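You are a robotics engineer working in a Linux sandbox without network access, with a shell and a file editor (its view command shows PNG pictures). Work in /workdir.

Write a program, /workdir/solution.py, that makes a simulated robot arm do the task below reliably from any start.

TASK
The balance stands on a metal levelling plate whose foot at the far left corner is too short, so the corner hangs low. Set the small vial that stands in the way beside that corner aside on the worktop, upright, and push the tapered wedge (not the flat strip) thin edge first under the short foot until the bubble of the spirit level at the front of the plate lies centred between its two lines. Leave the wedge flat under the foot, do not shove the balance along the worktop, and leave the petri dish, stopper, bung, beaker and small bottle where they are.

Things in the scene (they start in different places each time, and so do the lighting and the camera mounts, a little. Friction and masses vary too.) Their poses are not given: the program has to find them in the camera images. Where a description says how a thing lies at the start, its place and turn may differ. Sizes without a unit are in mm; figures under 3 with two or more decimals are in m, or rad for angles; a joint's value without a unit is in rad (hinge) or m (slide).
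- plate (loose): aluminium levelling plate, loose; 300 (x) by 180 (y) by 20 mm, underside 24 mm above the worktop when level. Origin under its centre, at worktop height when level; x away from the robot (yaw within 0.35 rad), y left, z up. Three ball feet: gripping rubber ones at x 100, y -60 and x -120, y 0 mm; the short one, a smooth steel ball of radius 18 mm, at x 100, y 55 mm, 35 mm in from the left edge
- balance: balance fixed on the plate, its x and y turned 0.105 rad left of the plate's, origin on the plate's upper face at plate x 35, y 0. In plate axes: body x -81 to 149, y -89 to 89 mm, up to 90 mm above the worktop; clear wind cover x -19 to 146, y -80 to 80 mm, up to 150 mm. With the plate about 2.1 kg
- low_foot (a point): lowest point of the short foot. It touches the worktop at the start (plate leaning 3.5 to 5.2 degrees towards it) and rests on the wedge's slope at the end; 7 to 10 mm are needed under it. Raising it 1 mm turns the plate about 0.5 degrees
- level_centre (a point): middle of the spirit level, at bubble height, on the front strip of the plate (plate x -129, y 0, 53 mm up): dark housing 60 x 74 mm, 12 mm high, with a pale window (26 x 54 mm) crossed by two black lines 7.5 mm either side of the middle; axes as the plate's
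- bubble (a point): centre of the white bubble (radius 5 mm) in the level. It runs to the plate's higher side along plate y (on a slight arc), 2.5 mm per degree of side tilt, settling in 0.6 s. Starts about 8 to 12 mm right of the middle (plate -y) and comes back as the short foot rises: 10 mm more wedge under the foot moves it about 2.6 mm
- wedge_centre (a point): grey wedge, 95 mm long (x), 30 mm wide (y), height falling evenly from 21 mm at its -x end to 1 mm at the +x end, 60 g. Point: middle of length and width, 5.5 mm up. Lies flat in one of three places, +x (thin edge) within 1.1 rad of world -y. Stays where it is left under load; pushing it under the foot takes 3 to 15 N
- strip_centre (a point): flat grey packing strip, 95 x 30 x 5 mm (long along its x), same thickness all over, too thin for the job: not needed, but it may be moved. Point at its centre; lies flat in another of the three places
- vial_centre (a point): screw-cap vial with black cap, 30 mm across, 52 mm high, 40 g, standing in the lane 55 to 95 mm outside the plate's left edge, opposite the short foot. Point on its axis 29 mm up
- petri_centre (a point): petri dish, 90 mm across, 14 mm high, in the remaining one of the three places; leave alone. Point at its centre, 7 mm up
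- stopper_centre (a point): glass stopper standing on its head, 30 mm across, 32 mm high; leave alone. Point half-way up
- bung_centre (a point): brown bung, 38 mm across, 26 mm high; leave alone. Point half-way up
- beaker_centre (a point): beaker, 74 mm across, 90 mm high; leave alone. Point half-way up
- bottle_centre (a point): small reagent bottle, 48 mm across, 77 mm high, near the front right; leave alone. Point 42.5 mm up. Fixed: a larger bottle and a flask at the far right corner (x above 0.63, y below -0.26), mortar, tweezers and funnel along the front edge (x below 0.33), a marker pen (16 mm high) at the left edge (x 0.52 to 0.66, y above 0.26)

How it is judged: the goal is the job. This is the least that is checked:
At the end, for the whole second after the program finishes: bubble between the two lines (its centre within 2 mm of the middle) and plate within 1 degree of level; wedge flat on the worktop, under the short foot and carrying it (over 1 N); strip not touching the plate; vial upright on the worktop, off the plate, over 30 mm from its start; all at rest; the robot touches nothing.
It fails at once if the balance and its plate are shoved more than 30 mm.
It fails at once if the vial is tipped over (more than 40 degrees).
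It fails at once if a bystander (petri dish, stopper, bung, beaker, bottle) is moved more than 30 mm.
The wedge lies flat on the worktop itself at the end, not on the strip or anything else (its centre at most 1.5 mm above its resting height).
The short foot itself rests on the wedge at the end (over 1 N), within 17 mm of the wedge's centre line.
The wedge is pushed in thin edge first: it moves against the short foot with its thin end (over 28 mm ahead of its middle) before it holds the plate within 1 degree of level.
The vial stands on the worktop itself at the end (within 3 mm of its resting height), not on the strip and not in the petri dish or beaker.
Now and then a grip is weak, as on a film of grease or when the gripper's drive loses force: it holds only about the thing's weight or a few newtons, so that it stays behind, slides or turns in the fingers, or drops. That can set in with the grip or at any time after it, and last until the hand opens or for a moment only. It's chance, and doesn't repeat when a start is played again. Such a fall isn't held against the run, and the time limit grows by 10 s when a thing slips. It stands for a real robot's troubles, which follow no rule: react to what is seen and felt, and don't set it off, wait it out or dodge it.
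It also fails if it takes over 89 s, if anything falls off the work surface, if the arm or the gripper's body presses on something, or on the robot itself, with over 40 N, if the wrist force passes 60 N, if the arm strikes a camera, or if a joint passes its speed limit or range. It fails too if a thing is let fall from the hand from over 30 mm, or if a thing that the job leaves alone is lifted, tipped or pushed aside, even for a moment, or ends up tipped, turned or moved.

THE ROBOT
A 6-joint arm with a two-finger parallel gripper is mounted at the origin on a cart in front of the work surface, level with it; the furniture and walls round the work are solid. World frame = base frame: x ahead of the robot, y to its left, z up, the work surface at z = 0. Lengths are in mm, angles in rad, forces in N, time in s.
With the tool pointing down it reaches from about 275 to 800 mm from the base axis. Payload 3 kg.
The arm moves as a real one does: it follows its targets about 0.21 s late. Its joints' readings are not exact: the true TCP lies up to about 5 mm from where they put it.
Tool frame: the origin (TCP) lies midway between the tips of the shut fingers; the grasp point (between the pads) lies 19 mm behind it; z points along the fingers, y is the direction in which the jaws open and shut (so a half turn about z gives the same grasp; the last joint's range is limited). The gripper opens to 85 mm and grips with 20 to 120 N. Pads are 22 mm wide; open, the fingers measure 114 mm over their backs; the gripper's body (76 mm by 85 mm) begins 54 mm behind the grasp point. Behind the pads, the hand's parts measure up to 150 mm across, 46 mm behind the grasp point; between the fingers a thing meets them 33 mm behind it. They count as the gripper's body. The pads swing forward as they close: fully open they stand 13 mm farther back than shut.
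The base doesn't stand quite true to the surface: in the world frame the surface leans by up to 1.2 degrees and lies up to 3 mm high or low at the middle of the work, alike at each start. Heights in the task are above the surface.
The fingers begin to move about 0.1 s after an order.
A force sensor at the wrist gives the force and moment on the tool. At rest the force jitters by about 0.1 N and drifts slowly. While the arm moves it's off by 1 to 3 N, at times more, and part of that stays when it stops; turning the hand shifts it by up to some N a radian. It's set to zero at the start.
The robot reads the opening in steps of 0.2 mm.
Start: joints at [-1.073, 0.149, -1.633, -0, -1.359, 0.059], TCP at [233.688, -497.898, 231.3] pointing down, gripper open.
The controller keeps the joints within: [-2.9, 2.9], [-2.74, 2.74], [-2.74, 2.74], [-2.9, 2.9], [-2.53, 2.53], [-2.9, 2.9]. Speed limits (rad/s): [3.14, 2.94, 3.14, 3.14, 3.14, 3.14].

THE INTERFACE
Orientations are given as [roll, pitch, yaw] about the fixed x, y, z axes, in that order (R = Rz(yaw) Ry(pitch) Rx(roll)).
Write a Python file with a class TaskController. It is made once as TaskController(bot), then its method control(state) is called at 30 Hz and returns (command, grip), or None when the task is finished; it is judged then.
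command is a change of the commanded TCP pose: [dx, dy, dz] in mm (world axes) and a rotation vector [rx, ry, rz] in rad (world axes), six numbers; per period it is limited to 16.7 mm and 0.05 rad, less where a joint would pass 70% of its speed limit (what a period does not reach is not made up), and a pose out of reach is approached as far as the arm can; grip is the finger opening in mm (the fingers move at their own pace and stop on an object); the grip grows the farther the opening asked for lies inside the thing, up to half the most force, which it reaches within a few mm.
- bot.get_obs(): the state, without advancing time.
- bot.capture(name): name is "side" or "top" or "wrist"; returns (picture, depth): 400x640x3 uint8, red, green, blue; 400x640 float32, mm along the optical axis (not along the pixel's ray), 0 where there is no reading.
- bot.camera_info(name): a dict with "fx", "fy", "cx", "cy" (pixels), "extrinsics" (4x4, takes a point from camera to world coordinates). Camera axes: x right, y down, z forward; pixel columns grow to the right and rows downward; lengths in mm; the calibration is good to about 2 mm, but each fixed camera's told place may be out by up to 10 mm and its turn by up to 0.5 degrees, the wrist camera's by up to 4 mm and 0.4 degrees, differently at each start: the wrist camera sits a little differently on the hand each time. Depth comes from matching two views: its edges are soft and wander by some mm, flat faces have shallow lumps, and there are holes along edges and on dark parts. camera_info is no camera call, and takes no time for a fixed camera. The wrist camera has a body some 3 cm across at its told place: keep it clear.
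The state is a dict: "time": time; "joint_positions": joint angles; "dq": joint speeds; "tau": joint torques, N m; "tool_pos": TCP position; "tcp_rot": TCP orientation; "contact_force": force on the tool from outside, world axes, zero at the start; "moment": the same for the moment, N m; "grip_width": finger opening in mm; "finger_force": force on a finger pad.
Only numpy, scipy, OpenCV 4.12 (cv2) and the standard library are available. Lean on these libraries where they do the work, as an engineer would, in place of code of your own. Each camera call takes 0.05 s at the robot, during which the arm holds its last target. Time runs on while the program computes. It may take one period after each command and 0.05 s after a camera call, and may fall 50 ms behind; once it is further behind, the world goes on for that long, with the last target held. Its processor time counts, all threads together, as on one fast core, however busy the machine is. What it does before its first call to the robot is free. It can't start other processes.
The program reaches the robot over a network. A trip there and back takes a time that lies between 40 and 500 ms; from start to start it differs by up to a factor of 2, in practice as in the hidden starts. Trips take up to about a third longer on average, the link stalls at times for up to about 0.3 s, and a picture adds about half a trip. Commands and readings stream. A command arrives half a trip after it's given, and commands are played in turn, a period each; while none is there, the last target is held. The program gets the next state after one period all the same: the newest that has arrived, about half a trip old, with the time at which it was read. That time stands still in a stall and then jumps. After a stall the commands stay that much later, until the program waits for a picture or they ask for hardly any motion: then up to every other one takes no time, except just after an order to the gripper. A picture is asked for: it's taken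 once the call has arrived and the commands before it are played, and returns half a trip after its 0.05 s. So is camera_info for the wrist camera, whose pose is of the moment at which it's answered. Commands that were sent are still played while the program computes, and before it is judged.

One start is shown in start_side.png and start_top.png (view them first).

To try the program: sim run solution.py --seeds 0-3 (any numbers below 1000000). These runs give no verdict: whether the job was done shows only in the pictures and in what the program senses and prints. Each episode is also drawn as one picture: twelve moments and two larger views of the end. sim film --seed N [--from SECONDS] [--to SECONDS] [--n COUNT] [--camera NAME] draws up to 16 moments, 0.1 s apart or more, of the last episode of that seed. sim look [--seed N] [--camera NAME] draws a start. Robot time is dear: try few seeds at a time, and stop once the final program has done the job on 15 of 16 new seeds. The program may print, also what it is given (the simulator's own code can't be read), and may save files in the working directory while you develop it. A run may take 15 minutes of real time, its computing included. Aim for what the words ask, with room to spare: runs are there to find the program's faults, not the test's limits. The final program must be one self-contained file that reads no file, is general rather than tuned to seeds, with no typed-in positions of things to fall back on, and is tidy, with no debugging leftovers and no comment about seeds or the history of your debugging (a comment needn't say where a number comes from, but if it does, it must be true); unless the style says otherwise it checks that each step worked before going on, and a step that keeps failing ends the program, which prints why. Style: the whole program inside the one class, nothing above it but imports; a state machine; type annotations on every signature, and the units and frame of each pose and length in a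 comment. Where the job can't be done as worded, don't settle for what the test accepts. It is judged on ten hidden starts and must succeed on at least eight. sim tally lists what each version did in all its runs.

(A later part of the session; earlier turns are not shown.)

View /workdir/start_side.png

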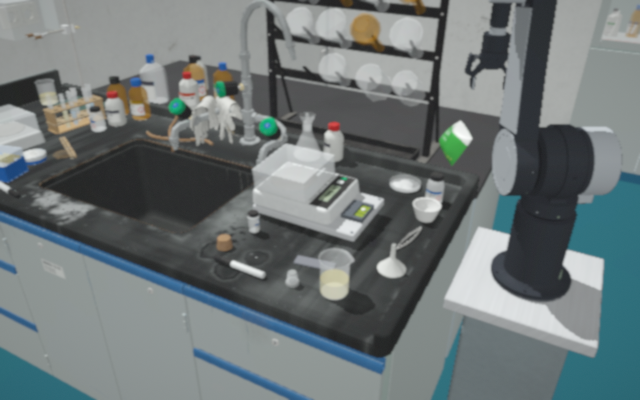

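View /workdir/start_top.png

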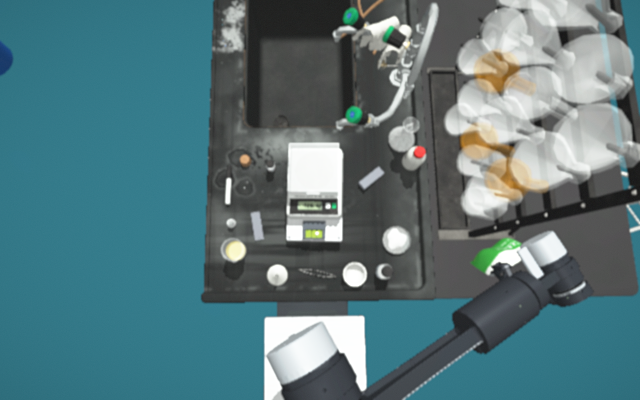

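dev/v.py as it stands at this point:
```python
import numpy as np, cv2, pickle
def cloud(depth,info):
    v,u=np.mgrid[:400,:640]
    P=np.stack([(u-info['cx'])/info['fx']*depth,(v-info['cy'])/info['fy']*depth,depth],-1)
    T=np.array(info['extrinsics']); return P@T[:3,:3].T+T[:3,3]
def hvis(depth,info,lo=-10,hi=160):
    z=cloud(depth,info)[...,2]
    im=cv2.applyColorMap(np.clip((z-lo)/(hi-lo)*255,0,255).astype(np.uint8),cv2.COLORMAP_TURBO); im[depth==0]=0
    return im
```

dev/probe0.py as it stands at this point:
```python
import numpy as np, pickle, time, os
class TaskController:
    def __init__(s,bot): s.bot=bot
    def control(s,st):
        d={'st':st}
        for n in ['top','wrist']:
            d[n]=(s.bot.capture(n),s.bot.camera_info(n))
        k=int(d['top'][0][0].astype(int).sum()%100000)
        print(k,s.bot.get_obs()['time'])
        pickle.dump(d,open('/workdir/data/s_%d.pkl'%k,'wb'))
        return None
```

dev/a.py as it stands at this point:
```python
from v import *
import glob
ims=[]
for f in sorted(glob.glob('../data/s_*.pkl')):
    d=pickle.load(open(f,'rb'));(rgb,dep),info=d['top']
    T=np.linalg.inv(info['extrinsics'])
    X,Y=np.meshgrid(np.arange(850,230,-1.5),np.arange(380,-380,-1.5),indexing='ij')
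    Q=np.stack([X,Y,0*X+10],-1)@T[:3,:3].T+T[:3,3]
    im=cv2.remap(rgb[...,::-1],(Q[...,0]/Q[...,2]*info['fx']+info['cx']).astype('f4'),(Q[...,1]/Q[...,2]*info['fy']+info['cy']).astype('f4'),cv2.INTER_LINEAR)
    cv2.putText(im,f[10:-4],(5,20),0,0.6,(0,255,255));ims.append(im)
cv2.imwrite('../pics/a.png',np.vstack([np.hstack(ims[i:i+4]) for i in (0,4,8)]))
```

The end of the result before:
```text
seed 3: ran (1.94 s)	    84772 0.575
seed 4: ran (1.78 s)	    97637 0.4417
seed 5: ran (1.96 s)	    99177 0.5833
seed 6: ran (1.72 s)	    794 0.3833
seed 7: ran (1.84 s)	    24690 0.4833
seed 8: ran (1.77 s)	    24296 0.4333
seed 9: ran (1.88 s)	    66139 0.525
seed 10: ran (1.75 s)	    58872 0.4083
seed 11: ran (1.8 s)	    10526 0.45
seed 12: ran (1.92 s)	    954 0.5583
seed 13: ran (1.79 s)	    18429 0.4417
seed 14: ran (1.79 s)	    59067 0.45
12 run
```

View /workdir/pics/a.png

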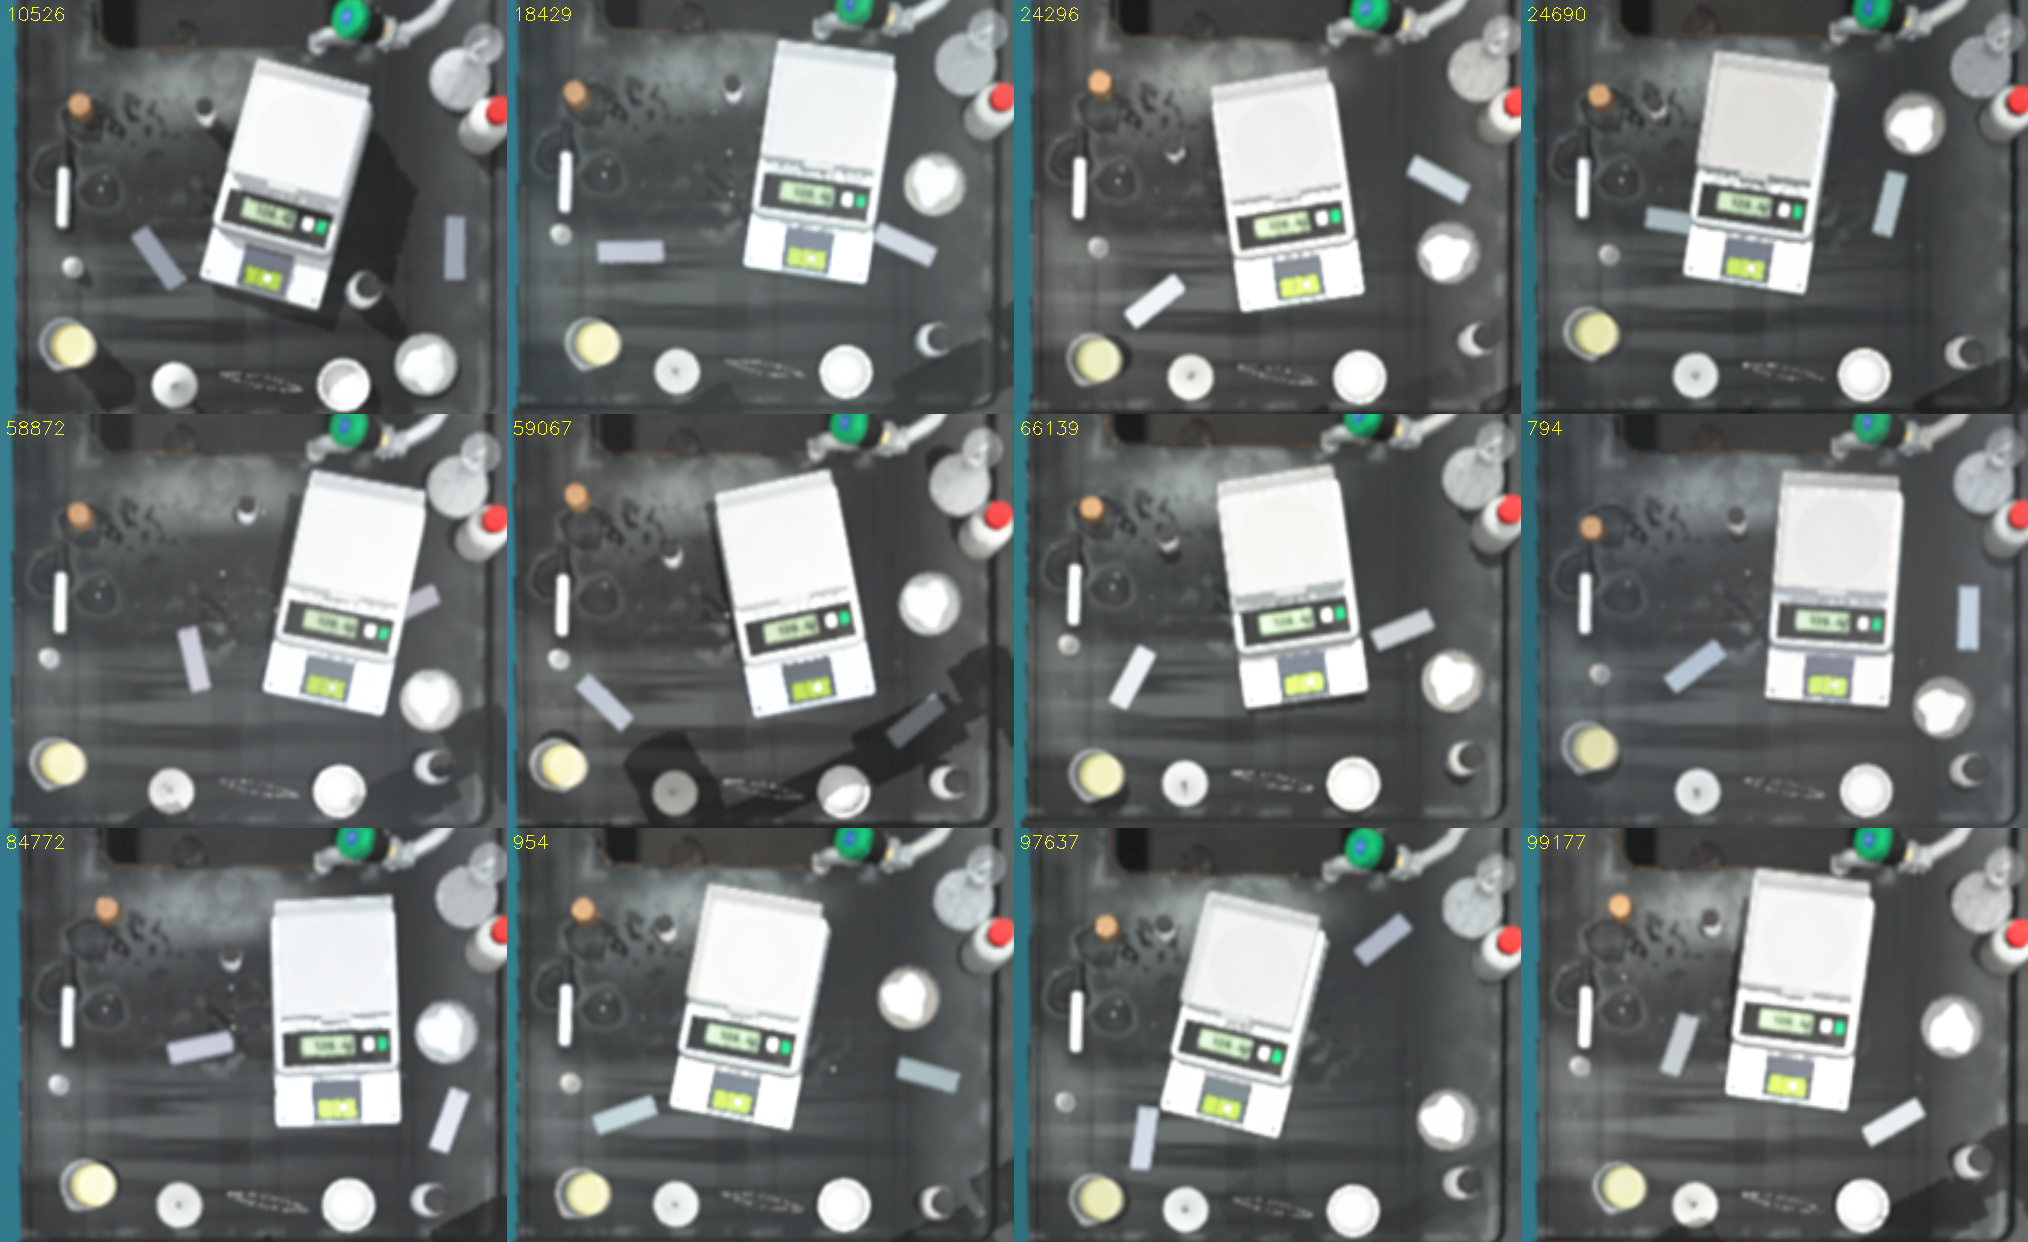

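```bash
cd /workdir; for s in $(seq 15 62); do f=$(sim look --seed $s --camera top | awk '{print $2}'); mv $f data/look_$s.png; done; cd dev; cat > a.py <<'E'
from v import *
for k,n in enumerate('ab'):
  ims=[]
  for s in range(15+24*k,39+24*k):
    im=cv2.resize(cv2.imread(f'../data/look_{s}.png')[110:300,205:440],None,fx=1.45,fy=1.45,interpolation=cv2.INTER_CUBIC)
    cv2.putText(im,str(s),(5,20),0,0.6,(0,255,255));ims.append(im)
  cv2.imwrite(f'../pics/{n}.png',np.vstack([np.hstack(ims[i:i+6]) for i in (0,6,12,18)]))
E
python3 a.py
```

View /workdir/pics/a.png

View /workdir/pics/b.png

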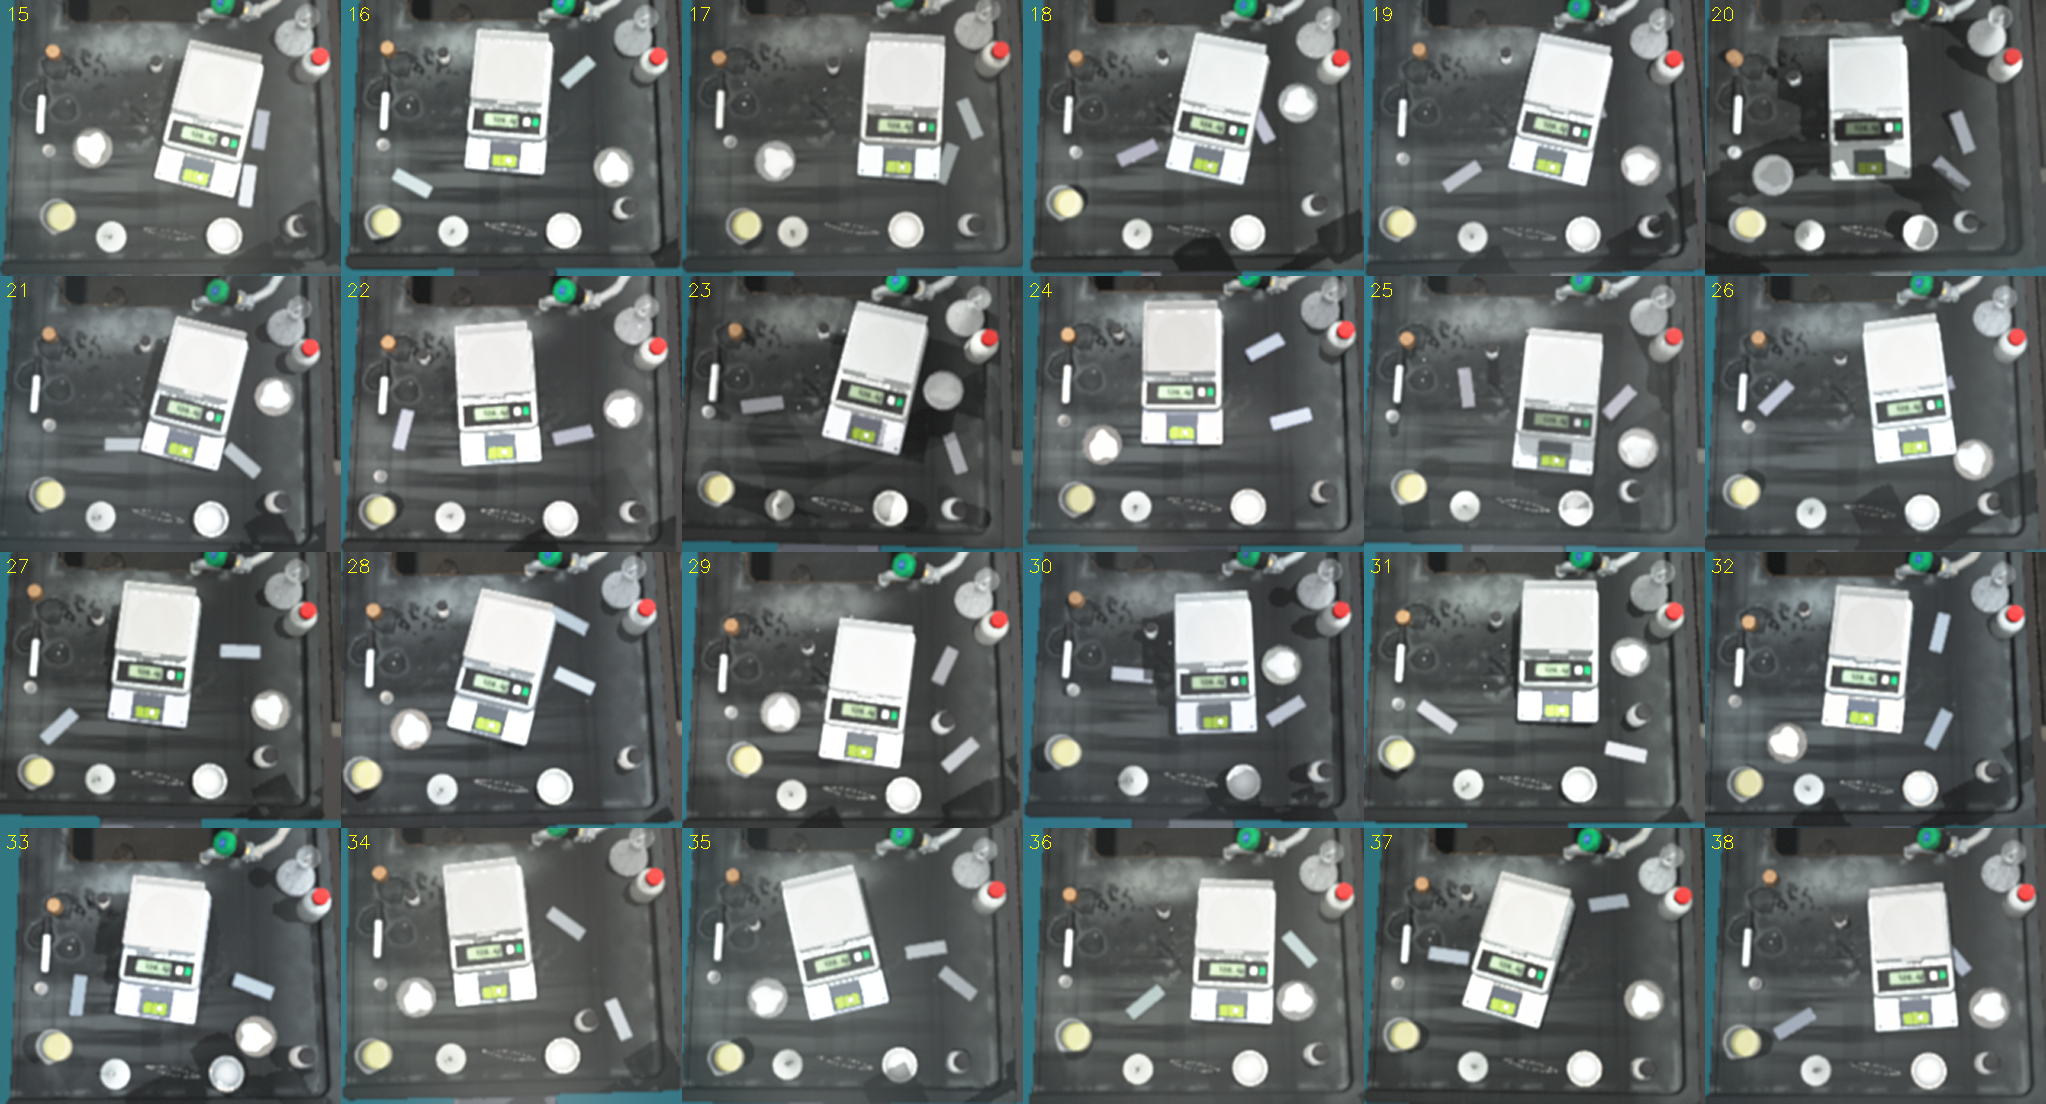

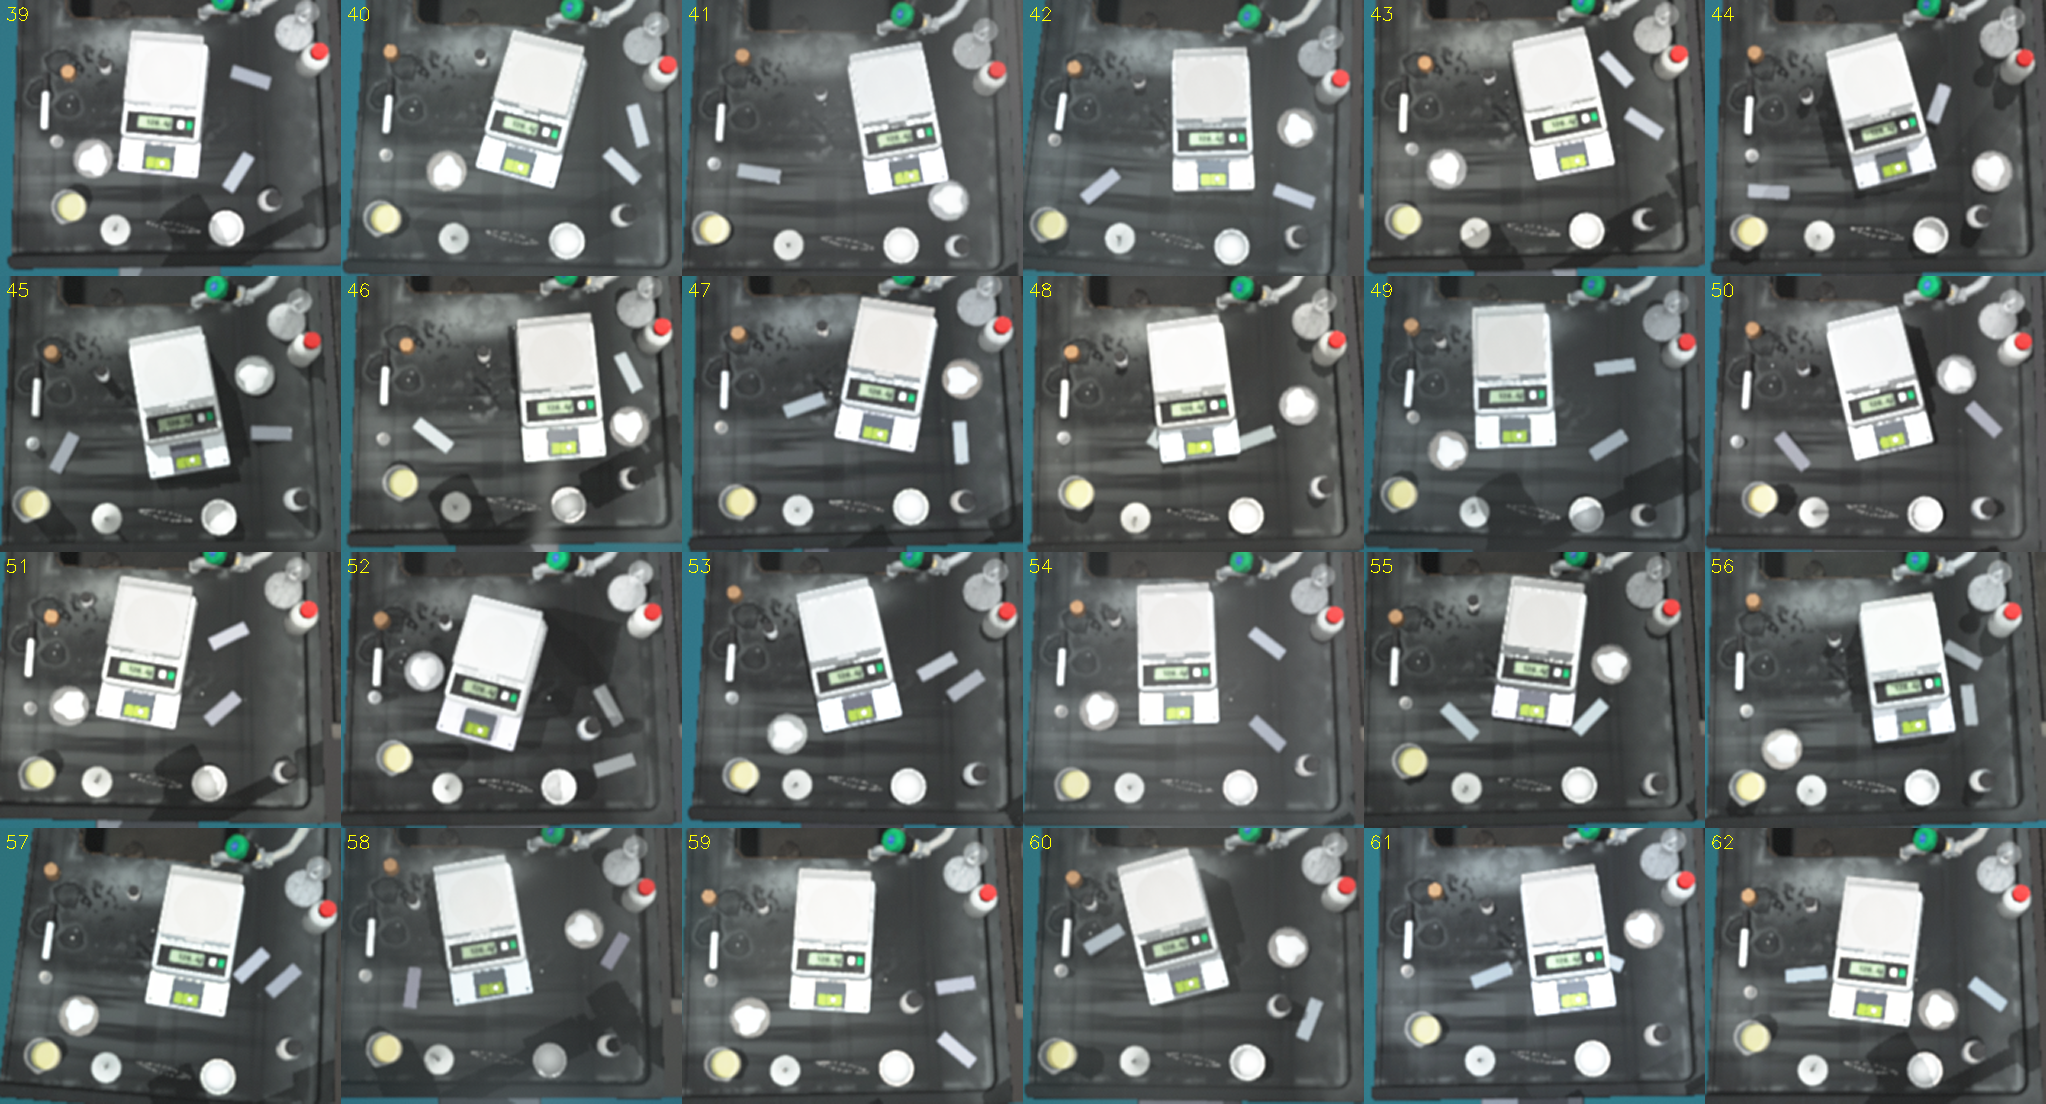

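```bash
cd /workdir; mkdir -p data/t; for p in 3:84772 4:97637 5:99177 6:794 7:24690 8:24296 9:66139 10:58872 11:10526 12:954 13:18429 14:59067; do mv data/s_${p#*:}.pkl data/t/${p%:*}.pkl; done
for s in 15 17 18 19 21 26 28 37 38 41 48 55 56 57 61 52; do sim run dev/probe0.py --seeds $s >/dev/null; mv data/s_*.pkl data/t/$s.pkl; done
cd dev; cat > a.py <<'E'
from v import *
import glob
ims=[]
for f in sorted(glob.glob('../data/t/*.pkl'),key=lambda f:int(f[10:-4])):
    d=pickle.load(open(f,'rb'));(rgb,dep),info=d['top']
    C=cloud(dep,info);P=C[dep>0]; P=P[(abs(P[:,2])<30)&(P[:,0]>300)&(P[:,0]<760)&(abs(P[:,1])<330)]
    A=np.c_[P[:,:2],np.ones(len(P))];k=np.ones(len(P),bool)
    for t in [8,4,3,2,2,2]:
        c=np.linalg.lstsq(A[k],P[k,2],rcond=None)[0];r=P[:,2]-A@c;k=abs(r)<t
    h=C[...,2]-C[...,:2]@c[:2]-c[2]
    im=cv2.applyColorMap(np.clip((h+3)/28*255,0,255).astype(np.uint8),cv2.COLORMAP_TURBO); im[dep==0]=0
    im=cv2.resize(im[110:300,205:440],None,fx=1.25,fy=1.25)
    cv2.putText(im,f[10:-4],(5,20),0,0.6,(0,255,255));ims.append(im)
cv2.imwrite('../pics/a.png',np.vstack([np.hstack(ims[i:i+7]) for i in (0,7,14,21)]))
E
python3 a.py
```

View /workdir/pics/a.png

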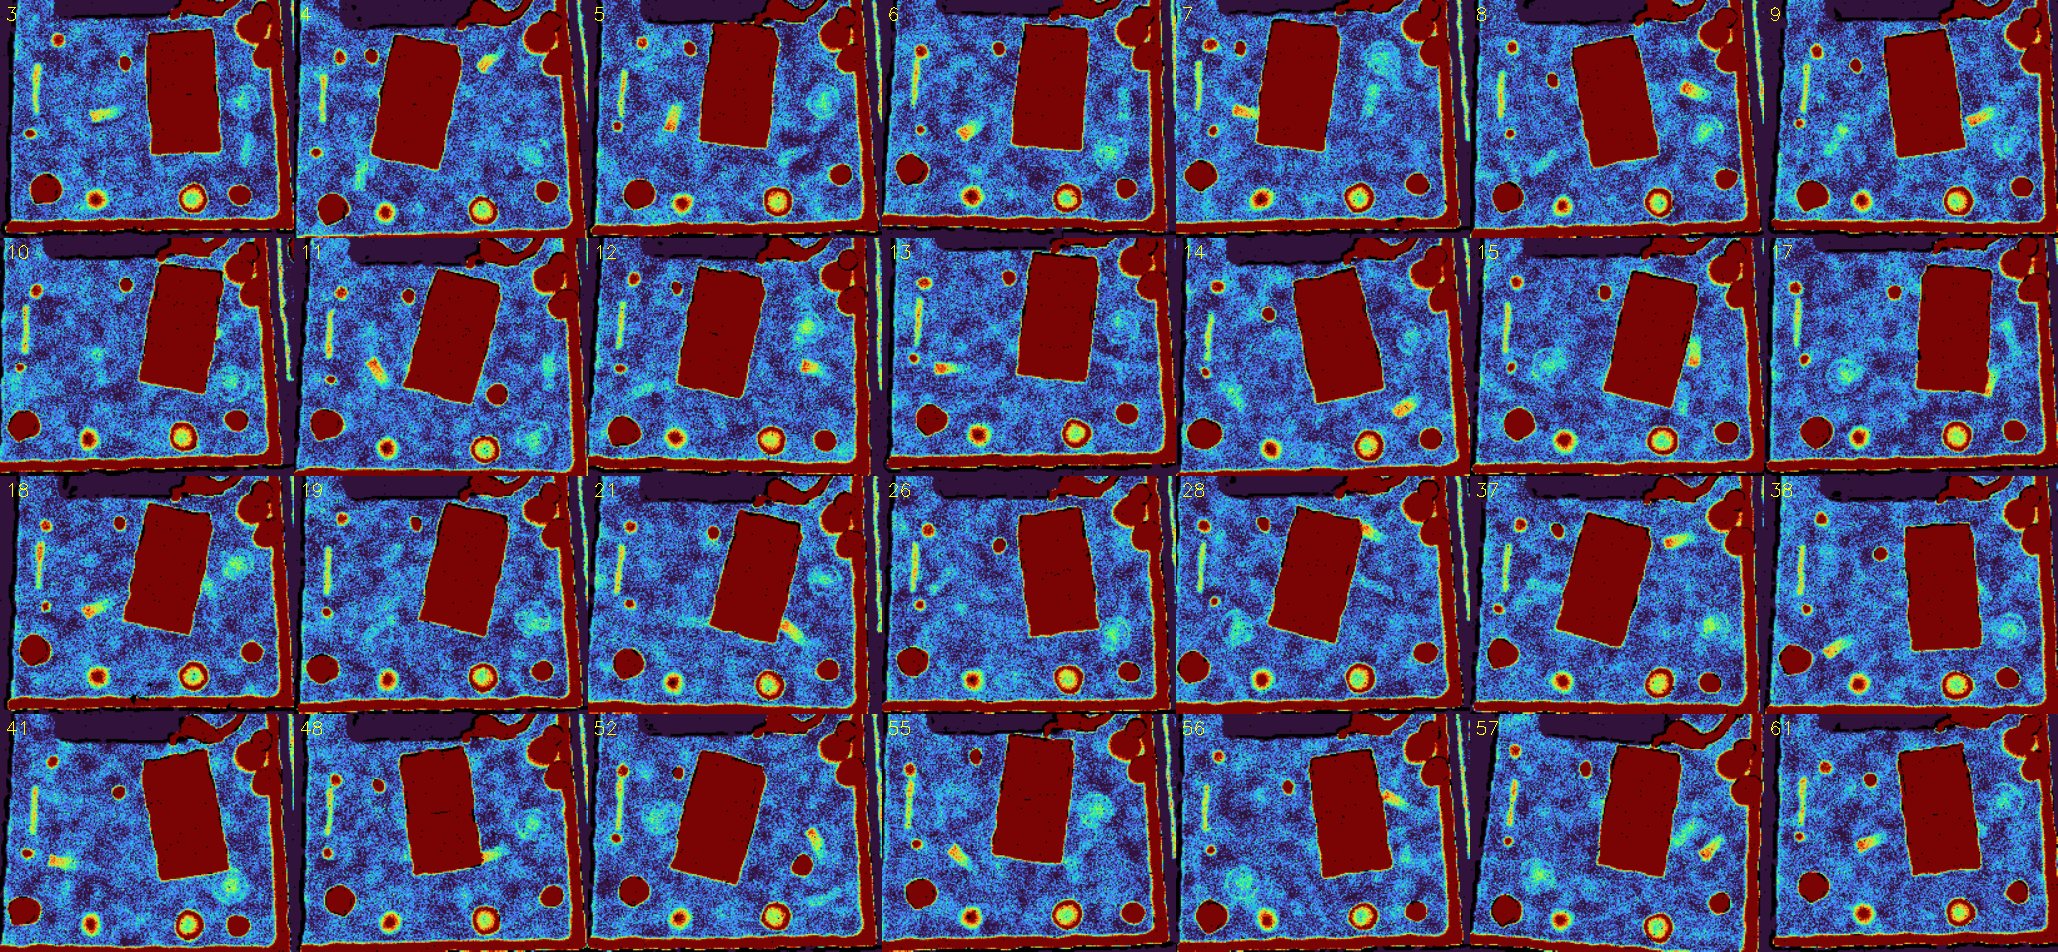

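```bash
cd /workdir/dev; cat > k.py <<'E'
from v import *
from scipy.spatial.transform import Rotation as Ro
from scipy.optimize import least_squares
np.set_printoptions(precision=2,suppress=True)
shots,log=pickle.load(open('../data/p1_0.pkl','rb'))
Q=np.array([l[0]['joint_positions'] for l in log])[::5];P=np.array([l[0]['tool_pos'] for l in log])[::5];R=Ro.from_euler('xyz',[l[0]['tcp_rot'] for l in log][::5])
import itertools
r=lambda a,q:Ro.from_euler(a,q)
best=[]
for s in itertools.product([1,-1],repeat=5):
    F=r('z',Q[:,0])*r('y',s[0]*Q[:,1])*r('y',s[1]*Q[:,2])*r('z',s[2]*Q[:,3])*r('y',s[3]*Q[:,4])*r('z',s[4]*Q[:,5])
    D=F.inv()*R; best.append(((D*D[0].inv()).magnitude().max(),s,D[0].as_euler('xyz')))
best.sort(key=lambda b:b[0]);print(best[:2]);s=best[0][1]
F1=r('z',Q[:,0]);F2=F1*r('y',s[0]*Q[:,1]);F3=F2*r('y',s[1]*Q[:,2]);F4=F3*r('z',s[2]*Q[:,3]);F5=F4*r('y',s[3]*Q[:,4])
cols=[np.tile([0,0,1.],(len(Q),1)),F1.apply([1,0,0]),F1.apply([0,1,0]),F2.apply([0,0,1]),F2.apply([1,0,0]),F3.apply([0,0,1]),F3.apply([1,0,0]),F4.apply([0,1,0]),F5.apply([0,0,1]),F5.apply([1,0,0])]
A=np.stack([c.ravel() for c in cols],1);c=np.linalg.lstsq(A,P.ravel(),rcond=None)[0];print(c,abs(A@c-P.ravel()).max())
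for n in ['start','push70b']:
    (rgb,dep),info,st=shots[n]
    Rm=Ro.from_euler('xyz',st['tcp_rot']).as_matrix()
    g=cv2.dilate(dep,np.ones((3,3)))-cv2.erode(dep,np.ones((3,3)))
    X=((cloud(dep,info)-st['tool_pos'])@Rm)[(dep>0)&(dep<165)&(g<6)]
    X=X[X[:,0]<45]
    print(n)
    for z in range(0,-130,-8):
        k=(X[:,2]<=z)&(X[:,2]>z-8)
        if k.sum()>10: print(z,k.sum(),np.percentile(X[k,1],[.2,99.8]),np.percentile(X[k,0],99.8))
for n in ['mid200','level200','top']:
    (rgb,dep),info,st=shots[n];X=cloud(dep,info)[dep>0]
    for nm,b in dict(funnel=(250,340,60,170),mortar=(250,340,-190,-80),tap=(740,900,-250,0),rack=(400,800,-470,-380),fl=(630,780,-380,-260)).items():
        k=(X[:,0]>b[0])&(X[:,0]<b[1])&(X[:,1]>b[2])&(X[:,1]<b[3])&(X[:,2]<(200 if n!='top' else 900))
        if k.any():print(n,nm,X[k][np.argmax(X[k,2])])
t=np.array([l[0]['time'] for l in log]);p=np.array([l[0]['tool_pos'] for l in log]);c=np.array([l[1] for l in log]);f=np.array([l[0]['contact_force'] for l in log])
for i in range(150,200,2):print(i,round(t[i],3),c[i]-c[i-1],p[i]-c[i],f[i],abs(log[i][0]['dq']).max().round(3))
w=[(round(l[0]['time'],2),round(l[0]['grip_width'],1)) for l in log if 13.5<l[0]['time']<14.8];print(w)
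(rgb,dep),info,st=shots['top']
cv2.imwrite('../pics/a.png',np.hstack([rgb[...,::-1],hvis(dep,info,0,500)]))
E
python3 k.py
```

View /workdir/pics/a.png

View /workdir/pics/film_2_2.png

```text
[(np.float64(1.1757348574215101e-15), (1, -1, 1, -1, 1), array([0.  , 0.  , 3.14])), (np.float64(0.5595904865068912), (-1, 1, -1, 1, 1), array([-0.  , -0.  , -3.14]))]
[282.99   0.    18.08 376.83   0.   504.3   -0.   -50.44 318.57   0.  ] 8.526512829121202e-13
start
-16 421 [-47.62  52.64] 8.345061689407697
-24 842 [-54.69  54.61] 8.39147723689865
-32 1006 [-54.81  54.84] 8.3853577210489
-40 1173 [-54.56  54.8 ] 8.427543697435837
-48 900 [-50.17  50.66] 9.456790446892217
-56 2268 [-68.99  70.56] 11.1132711216559
-64 8377 [-72.7   72.47] 11.290055603565966
-72 6471 [-72.06  71.84] 14.708719625665951
-80 10288 [-69.58  70.66] 14.729098868457712
-88 5912 [-62.47  70.09] 16.961673446902548
-96 841 [-25.7   25.09] 17.612093506045753
push70b
0 14 [-9.36 10.27] 7.786949757221815
-8 254 [-17.5   17.43] 8.384095736831563
-16 398 [-17.55  17.66] 8.517101392536626
-24 378 [-17.43  17.56] 8.707268424636375
-32 545 [-11.2   11.01] 8.725460225999425
-40 959 [-29.34  28.9 ] 10.602447381074144
-48 3155 [-39.45  39.12] 10.710041392839319
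-56 4155 [-44.29  43.78] 9.930559675231553
-64 4282 [-50.03  49.38] 14.399799626145013
-72 8042 [-55.34  54.73] 14.563042436142837
-80 9081 [-60.15  59.89] 14.72004170830797
-88 6121 [-61.22  61.99] 17.09966989023624
-96 970 [-19.8   18.73] 17.8055404004571
mid200 funnel [285.63 114.64  68.15]
mid200 mortar [285.25 -83.87  65.1 ]
mid200 tap [746.17 -48.13 172.11]
level200 funnel [286.58 112.1   41.29]
level200 mortar [ 324.86 -155.7   190.16]
level200 tap [ 757.82 -242.79   62.34]
level200 rack [ 686.54 -380.43   99.28]
level200 fl [ 635.43 -295.85  152.33]
top funnel [293.64 119.56  63.14]
top mortar [ 317.87 -145.46   47.65]
top tap [ 777.54 -248.34  413.37]
top rack [ 471.79 -422.72  841.99]
top fl [ 670.27 -379.31  796.9 ]
150 5.458 [ 1.61  3.17 -1.23] [-20.74 -40.16  20.35] [-1.75  0.89 -0.35] 0.539
152 5.525 [ 1.39  2.75 -1.07] [-19.32 -37.38  19.26] [-3.12  1.62  0.23] 0.518
154 5.583 [ 1.15  2.28 -0.89] [-18.11 -35.01  18.34] [-2.9   3.29  0.72] 0.497
156 5.658 [ 0.88  1.74 -0.68] [-15.59 -30.06  16.43] [-1.7   1.54 -1.08] 0.467
158 5.717 [ 0.59  1.16 -0.45] [-13.76 -26.38  15.  ] [-0.21  0.97  0.74] 0.435
160 5.792 [ 0.26  0.52 -0.2 ] [-10.91 -20.38  12.51] [-0.87  2.27 -0.58] 0.378
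162 5.858 [0. 0. 0.] [ -8.39 -14.82  10.1 ] [-1.85  0.02  0.1 ] 0.329
164 5.925 [0. 0. 0.] [-6.27 -9.97  7.91] [-2.04  0.58  0.49] 0.268
166 5.983 [0. 0. 0.] [-4.67 -6.62  5.96] [-1.18  1.86 -0.1 ] 0.21
168 6.058 [0. 0. 0.] [-3.21 -3.61  3.47] [-1.94  1.44  0.86] 0.128
170 6.117 [0. 0. 0.] [-2.63 -2.19  1.92] [-1.54  1.61 -0.26] 0.087
172 6.192 [0. 0. 0.] [-2.23 -1.23  0.59] [-1.58  1.61  0.  ] 0.044
174 6.258 [0. 0. 0.] [-2.01 -0.83 -0.09] [-1.2   0.91  0.13] 0.028
176 6.325 [0. 0. 0.] [-1.88 -0.65 -0.47] [-1.23  1.33 -0.08] 0.013
178 6.392 [0. 0. 0.] [-1.8  -0.56 -0.71] [-1.34  1.28 -0.31] 0.009
180 6.45 [0. 0. 0.] [-1.75 -0.51 -0.84] [-1.26  1.24  0.16] 0.007
182 6.517 [-0.34  0.09 -1.18] [-1.19 -0.58  0.43] [-1.5   1.09 -0.06] 0.017
184 6.883 [-1.46  0.37 -5.  ] [ 2.69 -0.77  9.85] [-1.31  1.35 -0.03] 0.002
186 6.942 [-2.12  0.53 -7.3 ] [ 6.7  -1.76 23.52] [-1.38  1.52  0.01] 0.003
188 7.017 [-2.35  0.59 -8.06] [11.48 -2.93 39.46] [-1.38  1.41  0.1 ] 0.018
190 7.083 [-2.12  0.53 -7.3 ] [17.11 -4.15 54.61] [-1.56  1.64  0.64] 0.11
192 7.15 [-1.46  0.37 -5.  ] [21.45 -4.96 63.07] [0.32 1.37 2.27] 0.244
194 7.217 [-0.34  0.09 -1.18] [20.31 -4.64 58.31] [-0.9   1.73  0.86] 0.356
196 7.275 [0. 0. 0.] [16.49 -3.77 46.94] [-1.25 -0.19  1.96] 0.394
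198 7.35 [0. 0. 0.] [11.63 -2.63 31.78] [-2.97  1.88 -0.6 ] 0.39
[(13.62, 85.0), (13.65, 85.0), (13.68, 85.0), (13.72, 85.0), (13.75, 85.0), (13.78, 84.5), (13.82, 80.5), (13.84, 77.3), (13.88, 71.6), (13.91, 68.2), (13.95, 62.2), (13.98, 57.3), (14.01, 53.6), (14.04, 48.7), (14.08, 42.2), (14.12, 37.0), (14.15, 31.6), (14.18, 26.4), (14.22, 21.0), (14.24, 17.0), (14.28, 10.6), (14.32, 5.4), (14.35, 1.0), (14.38, 0.0), (14.42, 0.0), (14.44, 0.0), (14.48, 0.0), (14.52, 0.0), (14.55, 0.0), (14.58, 0.0), (14.61, 0.0), (14.65, 0.0), (14.68, 0.0)]
```

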